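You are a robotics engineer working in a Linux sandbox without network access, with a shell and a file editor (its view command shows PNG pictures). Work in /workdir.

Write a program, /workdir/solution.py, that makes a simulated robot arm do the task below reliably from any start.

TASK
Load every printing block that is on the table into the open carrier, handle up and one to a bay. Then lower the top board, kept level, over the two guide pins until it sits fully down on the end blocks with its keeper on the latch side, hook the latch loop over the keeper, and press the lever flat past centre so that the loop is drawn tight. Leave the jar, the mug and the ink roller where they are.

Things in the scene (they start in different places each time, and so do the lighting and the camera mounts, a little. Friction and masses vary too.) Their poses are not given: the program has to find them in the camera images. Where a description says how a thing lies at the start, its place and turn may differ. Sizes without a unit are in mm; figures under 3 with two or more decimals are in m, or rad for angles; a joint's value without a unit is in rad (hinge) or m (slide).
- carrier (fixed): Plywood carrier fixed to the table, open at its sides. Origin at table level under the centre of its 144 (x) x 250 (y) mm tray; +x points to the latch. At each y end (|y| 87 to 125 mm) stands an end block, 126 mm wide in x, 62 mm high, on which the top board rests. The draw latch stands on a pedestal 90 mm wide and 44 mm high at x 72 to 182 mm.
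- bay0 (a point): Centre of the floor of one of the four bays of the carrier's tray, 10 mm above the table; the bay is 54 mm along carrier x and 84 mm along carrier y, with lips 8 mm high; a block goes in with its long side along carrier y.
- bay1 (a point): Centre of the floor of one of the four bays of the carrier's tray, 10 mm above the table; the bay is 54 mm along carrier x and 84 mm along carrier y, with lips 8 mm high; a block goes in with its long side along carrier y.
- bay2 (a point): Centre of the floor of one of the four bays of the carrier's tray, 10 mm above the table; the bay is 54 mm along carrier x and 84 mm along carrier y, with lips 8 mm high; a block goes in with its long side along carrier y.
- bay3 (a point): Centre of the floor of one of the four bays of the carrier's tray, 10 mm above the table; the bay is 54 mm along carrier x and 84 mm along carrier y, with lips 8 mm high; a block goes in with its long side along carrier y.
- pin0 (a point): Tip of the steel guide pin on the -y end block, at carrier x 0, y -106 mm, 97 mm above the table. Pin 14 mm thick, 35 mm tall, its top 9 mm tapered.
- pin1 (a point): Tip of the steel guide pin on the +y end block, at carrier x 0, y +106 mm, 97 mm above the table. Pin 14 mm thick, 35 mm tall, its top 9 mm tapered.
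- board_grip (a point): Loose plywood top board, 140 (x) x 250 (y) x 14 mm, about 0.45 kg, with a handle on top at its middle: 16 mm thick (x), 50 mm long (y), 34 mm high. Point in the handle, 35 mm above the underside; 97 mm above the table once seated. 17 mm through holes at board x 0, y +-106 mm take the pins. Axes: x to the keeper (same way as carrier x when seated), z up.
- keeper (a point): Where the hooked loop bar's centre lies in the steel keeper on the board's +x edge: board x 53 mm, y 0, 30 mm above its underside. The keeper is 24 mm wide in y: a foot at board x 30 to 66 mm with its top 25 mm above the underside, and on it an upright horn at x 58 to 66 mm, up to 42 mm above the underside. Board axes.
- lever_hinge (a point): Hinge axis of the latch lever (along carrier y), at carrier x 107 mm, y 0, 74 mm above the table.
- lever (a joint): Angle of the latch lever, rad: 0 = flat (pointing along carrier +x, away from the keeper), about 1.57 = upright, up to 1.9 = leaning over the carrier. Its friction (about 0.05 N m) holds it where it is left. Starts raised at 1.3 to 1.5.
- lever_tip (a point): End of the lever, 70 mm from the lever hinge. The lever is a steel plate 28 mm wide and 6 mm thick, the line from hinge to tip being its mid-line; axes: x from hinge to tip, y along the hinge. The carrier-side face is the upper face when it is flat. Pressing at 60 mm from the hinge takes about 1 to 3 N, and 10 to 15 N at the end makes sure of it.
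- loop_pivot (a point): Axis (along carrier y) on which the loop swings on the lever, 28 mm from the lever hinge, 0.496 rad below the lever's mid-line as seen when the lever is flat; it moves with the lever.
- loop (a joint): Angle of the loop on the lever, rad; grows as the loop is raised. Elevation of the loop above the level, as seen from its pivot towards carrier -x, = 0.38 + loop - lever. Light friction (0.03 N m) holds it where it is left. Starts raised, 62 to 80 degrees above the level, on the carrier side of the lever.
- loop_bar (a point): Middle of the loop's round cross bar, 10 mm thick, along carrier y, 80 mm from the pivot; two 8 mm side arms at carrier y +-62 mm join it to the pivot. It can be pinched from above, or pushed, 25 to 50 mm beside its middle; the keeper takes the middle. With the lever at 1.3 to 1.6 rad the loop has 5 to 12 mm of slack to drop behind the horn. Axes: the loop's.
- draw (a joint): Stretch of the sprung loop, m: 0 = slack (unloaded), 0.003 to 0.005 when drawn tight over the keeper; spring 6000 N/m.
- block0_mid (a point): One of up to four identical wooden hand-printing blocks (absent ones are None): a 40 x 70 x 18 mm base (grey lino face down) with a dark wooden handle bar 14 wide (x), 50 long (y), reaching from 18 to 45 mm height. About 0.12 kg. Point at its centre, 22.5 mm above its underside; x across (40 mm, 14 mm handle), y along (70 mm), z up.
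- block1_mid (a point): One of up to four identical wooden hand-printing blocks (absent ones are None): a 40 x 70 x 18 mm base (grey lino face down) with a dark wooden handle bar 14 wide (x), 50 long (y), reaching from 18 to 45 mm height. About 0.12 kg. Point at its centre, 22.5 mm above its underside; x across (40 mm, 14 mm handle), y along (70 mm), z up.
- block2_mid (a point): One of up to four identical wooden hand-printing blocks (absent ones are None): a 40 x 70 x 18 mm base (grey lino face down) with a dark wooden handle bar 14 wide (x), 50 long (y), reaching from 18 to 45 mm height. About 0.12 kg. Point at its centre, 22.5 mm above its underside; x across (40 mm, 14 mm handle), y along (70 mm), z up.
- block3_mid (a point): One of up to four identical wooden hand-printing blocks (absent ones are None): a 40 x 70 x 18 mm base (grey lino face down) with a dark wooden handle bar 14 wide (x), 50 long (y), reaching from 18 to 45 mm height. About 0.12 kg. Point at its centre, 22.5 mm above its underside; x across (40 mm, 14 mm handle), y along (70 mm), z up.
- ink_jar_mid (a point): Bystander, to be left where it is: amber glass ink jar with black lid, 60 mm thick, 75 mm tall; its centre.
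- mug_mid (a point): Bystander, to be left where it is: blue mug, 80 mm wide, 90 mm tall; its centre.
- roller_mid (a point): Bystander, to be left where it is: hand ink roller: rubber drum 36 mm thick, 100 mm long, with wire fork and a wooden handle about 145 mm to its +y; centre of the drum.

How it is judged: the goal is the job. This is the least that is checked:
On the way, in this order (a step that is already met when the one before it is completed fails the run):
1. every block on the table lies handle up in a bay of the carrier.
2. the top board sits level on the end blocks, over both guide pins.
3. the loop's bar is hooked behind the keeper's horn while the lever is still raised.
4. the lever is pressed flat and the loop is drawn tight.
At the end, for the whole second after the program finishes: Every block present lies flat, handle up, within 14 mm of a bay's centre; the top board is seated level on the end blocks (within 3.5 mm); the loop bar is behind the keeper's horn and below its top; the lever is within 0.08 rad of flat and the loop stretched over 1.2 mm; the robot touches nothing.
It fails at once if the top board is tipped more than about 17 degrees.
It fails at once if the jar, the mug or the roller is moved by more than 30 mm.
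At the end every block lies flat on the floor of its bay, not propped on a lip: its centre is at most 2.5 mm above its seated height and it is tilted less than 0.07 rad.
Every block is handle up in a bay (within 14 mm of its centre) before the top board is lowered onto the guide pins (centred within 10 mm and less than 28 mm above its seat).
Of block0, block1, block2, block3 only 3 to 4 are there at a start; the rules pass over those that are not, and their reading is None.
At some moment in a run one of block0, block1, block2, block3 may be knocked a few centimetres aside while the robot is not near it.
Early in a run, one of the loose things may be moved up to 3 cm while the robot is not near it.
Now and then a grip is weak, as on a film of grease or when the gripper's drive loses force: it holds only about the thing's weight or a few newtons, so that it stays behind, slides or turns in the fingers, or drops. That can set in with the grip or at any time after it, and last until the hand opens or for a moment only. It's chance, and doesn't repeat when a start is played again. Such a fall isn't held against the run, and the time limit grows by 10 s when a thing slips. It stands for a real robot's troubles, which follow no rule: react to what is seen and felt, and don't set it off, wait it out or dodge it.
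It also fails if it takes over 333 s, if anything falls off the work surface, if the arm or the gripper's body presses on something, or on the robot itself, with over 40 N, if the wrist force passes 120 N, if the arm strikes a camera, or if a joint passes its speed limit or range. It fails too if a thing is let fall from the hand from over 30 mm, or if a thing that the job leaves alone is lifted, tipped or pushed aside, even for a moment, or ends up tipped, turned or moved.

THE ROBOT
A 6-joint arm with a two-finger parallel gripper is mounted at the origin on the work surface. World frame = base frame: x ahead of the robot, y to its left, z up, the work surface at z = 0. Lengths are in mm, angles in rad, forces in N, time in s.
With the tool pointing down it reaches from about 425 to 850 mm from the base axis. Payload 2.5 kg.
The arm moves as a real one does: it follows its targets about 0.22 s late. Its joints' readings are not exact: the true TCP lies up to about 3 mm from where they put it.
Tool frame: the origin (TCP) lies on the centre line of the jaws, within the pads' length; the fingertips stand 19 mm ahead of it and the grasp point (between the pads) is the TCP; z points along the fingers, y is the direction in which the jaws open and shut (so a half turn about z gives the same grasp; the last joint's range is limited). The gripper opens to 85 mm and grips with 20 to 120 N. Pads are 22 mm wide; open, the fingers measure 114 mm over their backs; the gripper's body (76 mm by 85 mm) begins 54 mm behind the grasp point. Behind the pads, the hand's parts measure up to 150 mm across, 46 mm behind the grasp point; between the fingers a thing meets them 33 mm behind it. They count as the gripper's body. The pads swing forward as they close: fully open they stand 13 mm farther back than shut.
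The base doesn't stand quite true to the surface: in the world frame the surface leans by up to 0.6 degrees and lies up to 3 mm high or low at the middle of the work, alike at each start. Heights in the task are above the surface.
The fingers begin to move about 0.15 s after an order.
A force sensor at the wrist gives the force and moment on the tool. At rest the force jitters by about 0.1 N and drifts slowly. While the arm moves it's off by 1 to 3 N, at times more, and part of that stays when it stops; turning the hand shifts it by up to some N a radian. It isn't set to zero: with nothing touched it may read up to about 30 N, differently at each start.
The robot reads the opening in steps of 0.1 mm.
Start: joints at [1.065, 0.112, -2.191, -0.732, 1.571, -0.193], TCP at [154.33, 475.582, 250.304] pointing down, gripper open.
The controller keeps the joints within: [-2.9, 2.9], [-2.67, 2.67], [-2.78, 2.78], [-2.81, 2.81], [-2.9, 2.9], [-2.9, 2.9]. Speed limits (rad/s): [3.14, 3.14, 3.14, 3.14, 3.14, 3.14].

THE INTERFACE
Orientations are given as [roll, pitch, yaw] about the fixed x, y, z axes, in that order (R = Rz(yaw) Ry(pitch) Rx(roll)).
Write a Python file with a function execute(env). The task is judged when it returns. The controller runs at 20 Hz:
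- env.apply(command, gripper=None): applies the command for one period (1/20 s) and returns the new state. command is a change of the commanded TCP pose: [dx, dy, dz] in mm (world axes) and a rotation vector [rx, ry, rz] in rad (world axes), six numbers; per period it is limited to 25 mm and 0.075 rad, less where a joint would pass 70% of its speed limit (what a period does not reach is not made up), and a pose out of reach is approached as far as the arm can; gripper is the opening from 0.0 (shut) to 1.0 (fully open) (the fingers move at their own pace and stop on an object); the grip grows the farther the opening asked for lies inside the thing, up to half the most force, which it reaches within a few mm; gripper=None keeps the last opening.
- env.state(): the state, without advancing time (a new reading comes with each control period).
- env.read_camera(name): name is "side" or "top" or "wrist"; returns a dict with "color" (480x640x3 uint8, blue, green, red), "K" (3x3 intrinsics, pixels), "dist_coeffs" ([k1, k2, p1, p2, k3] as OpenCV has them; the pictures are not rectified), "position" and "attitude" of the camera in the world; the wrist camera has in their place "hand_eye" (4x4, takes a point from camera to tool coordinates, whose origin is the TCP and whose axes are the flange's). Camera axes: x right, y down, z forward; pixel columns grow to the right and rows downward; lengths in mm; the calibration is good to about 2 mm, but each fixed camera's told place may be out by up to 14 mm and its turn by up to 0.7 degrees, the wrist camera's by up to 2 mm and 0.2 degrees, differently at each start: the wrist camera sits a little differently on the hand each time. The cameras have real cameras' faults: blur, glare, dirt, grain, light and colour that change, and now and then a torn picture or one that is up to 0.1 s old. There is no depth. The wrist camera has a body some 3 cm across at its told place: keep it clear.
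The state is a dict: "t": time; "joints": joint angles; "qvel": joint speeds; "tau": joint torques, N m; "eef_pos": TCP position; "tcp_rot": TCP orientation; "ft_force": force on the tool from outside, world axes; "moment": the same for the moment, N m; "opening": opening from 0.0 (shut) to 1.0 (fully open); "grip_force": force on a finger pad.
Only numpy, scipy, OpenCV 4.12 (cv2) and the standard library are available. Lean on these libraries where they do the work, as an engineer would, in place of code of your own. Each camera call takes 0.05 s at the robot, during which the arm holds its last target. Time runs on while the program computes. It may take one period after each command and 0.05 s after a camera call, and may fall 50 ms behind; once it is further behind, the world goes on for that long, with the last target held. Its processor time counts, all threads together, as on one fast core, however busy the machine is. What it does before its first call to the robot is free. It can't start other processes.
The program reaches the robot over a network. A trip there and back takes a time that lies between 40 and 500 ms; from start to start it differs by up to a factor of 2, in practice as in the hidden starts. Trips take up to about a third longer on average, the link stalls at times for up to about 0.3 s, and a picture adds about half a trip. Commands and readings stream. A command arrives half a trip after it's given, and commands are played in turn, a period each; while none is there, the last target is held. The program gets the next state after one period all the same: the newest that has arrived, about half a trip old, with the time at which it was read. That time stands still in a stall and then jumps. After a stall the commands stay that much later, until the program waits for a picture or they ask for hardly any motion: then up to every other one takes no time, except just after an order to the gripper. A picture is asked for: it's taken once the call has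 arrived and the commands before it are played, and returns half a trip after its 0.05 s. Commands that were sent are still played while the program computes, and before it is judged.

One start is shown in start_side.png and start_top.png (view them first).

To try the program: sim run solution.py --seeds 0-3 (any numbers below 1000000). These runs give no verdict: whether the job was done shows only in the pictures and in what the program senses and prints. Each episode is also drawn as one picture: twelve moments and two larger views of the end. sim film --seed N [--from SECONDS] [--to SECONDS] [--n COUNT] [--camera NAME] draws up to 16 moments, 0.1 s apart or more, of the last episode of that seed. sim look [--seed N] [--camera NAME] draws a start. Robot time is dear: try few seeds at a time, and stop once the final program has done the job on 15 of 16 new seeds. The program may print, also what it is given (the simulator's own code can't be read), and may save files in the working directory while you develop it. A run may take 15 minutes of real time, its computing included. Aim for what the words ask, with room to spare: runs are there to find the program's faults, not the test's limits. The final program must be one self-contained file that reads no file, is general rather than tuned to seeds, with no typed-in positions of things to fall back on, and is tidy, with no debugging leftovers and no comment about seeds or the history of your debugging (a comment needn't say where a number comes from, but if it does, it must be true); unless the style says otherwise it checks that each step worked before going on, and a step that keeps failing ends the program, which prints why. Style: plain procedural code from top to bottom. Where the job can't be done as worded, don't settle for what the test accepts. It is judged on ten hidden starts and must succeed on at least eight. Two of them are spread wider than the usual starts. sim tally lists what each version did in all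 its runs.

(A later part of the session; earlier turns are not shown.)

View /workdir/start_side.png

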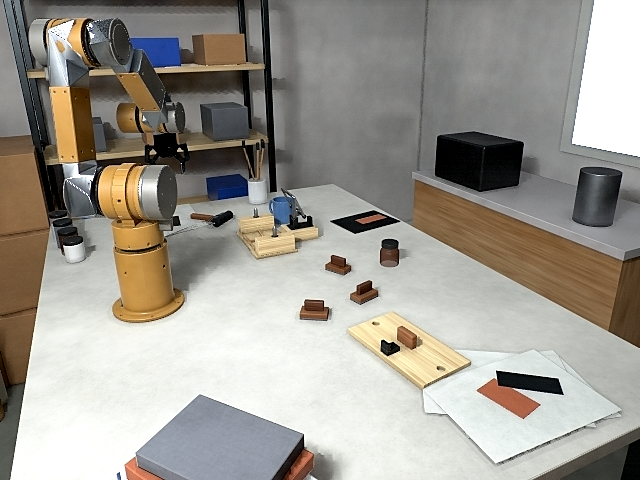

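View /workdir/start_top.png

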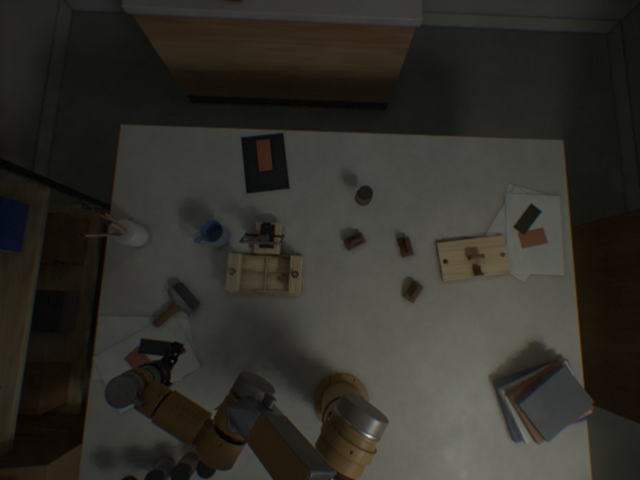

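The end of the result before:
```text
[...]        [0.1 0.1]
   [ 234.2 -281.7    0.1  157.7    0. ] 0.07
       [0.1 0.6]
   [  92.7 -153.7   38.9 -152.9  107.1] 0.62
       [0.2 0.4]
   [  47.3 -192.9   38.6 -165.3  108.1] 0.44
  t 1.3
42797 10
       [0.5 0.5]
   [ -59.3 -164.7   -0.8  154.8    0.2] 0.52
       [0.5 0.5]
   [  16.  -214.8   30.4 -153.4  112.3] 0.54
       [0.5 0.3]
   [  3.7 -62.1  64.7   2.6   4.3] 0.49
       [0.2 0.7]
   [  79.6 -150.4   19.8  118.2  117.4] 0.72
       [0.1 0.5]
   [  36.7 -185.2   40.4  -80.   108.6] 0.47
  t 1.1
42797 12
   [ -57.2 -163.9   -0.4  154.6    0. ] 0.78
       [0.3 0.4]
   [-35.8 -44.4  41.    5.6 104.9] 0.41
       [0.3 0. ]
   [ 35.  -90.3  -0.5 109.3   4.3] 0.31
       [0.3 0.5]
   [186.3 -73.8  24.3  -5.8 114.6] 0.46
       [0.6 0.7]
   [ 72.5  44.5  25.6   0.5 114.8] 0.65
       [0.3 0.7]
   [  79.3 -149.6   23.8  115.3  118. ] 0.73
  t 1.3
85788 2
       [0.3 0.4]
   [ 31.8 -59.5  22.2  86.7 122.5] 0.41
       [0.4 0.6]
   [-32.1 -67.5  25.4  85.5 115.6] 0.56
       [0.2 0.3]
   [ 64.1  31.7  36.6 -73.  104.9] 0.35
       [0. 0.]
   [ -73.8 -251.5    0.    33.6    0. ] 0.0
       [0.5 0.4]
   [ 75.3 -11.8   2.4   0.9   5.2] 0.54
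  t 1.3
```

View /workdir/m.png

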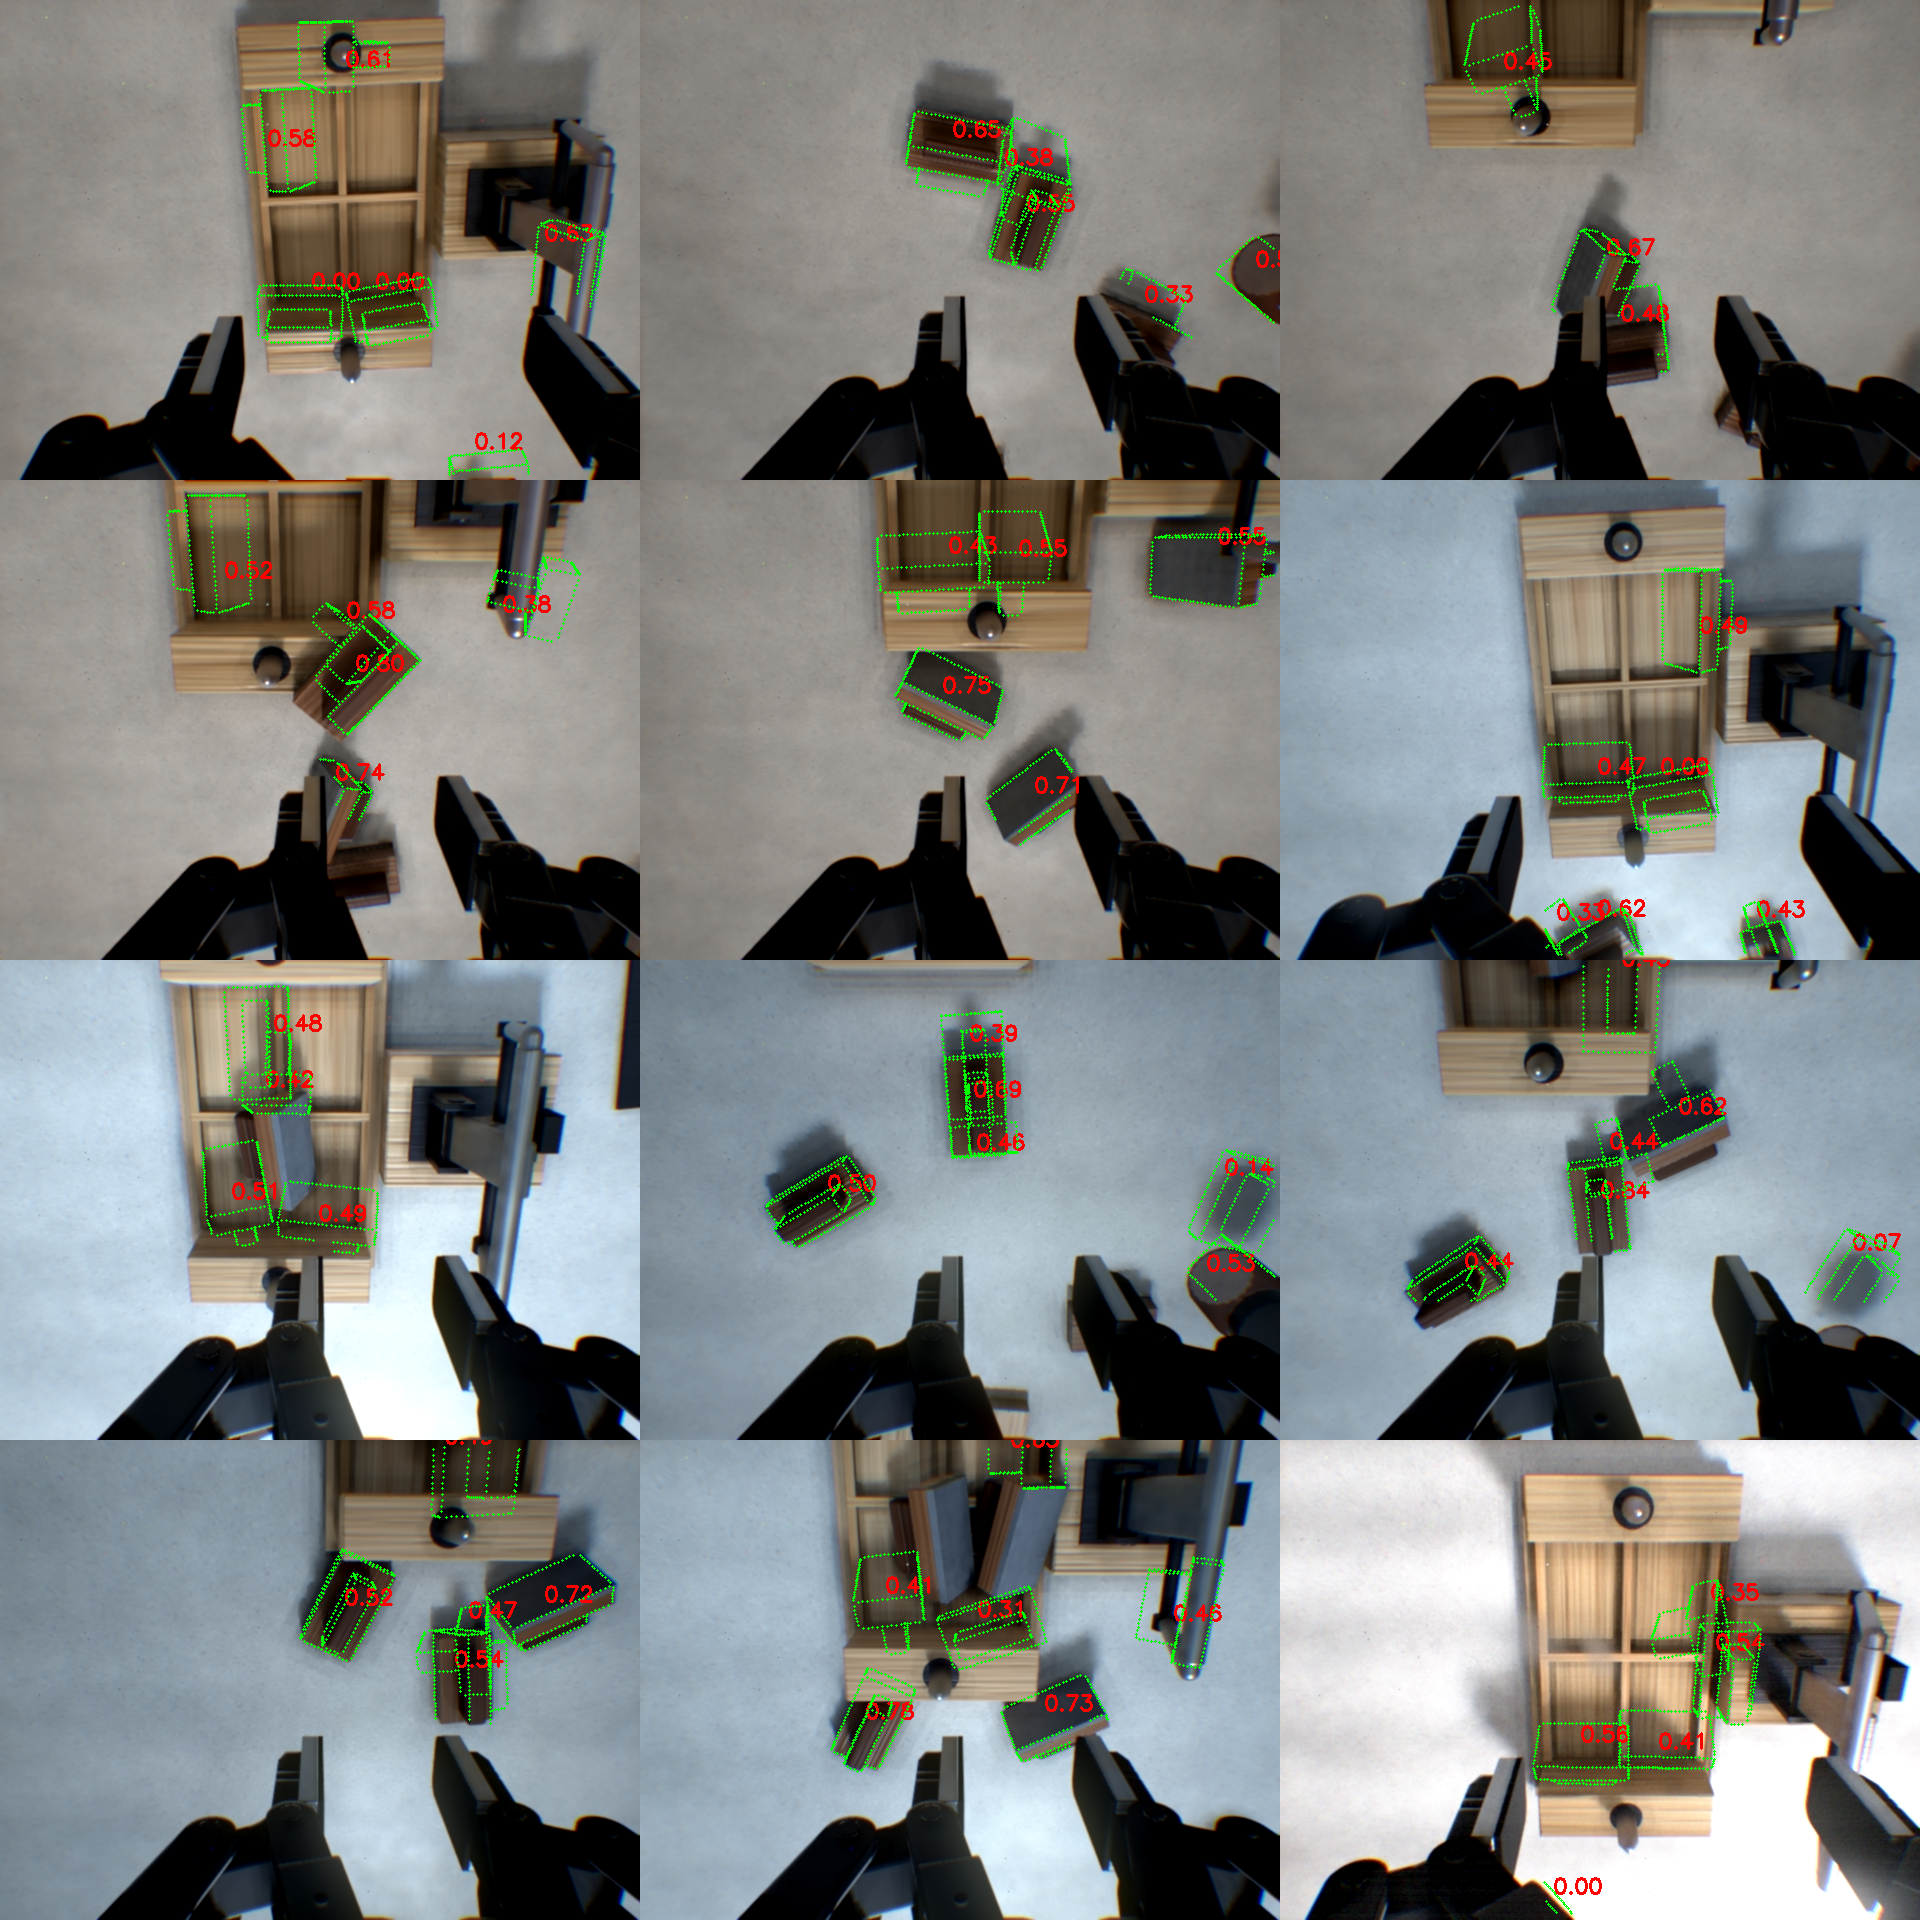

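```bash
cd /workdir; cat > t8.py <<'E'
import pickle,cv2,numpy as np
def maps(image):
    im=cv2.GaussianBlur(image.astype(np.float32),(0,0),1.5)
    p=im[:300:4,::4].reshape(-1,3)
    p=p[p[:,1]>0.6*np.median(p[:,1])]
    w=(p[:,2]-p[:,0])/p.sum(1)
    white=np.median(p[w<=np.percentile(w,35)],axis=0)
    b,g,r=cv2.split(np.log(im/white+0.04))
    return (r-g)-0.6*(g-b),r-b,g
o=[]
for tag,idx in ('78646',(8,10)),('42797',(3,12)),('85788',(19,9)),('75409',(15,6)),('51302',(11,3)):
    V,L=pickle.load(open(f'd/r_{tag}.pkl','rb'))
    for i in idx:
        red,warm,g=maps(V[i]['image'])
        R=np.clip((red-.05)/.1,0,1); N=np.clip((.2-warm)/.1,0,1)*np.clip((-g-.1)/.2,0,1)*(1-R)
        o+=[V[i]['image'],np.dstack([N*255,np.clip(warm/.4,0,1)*(1-R)*120,R*255]).astype(np.uint8)]
cv2.imwrite('m.png',cv2.resize(np.vstack([np.hstack(o[i:i+4]) for i in range(0,20,4)]),None,fx=.75,fy=.75))
E
python3 t8.py
```

View /workdir/m.png

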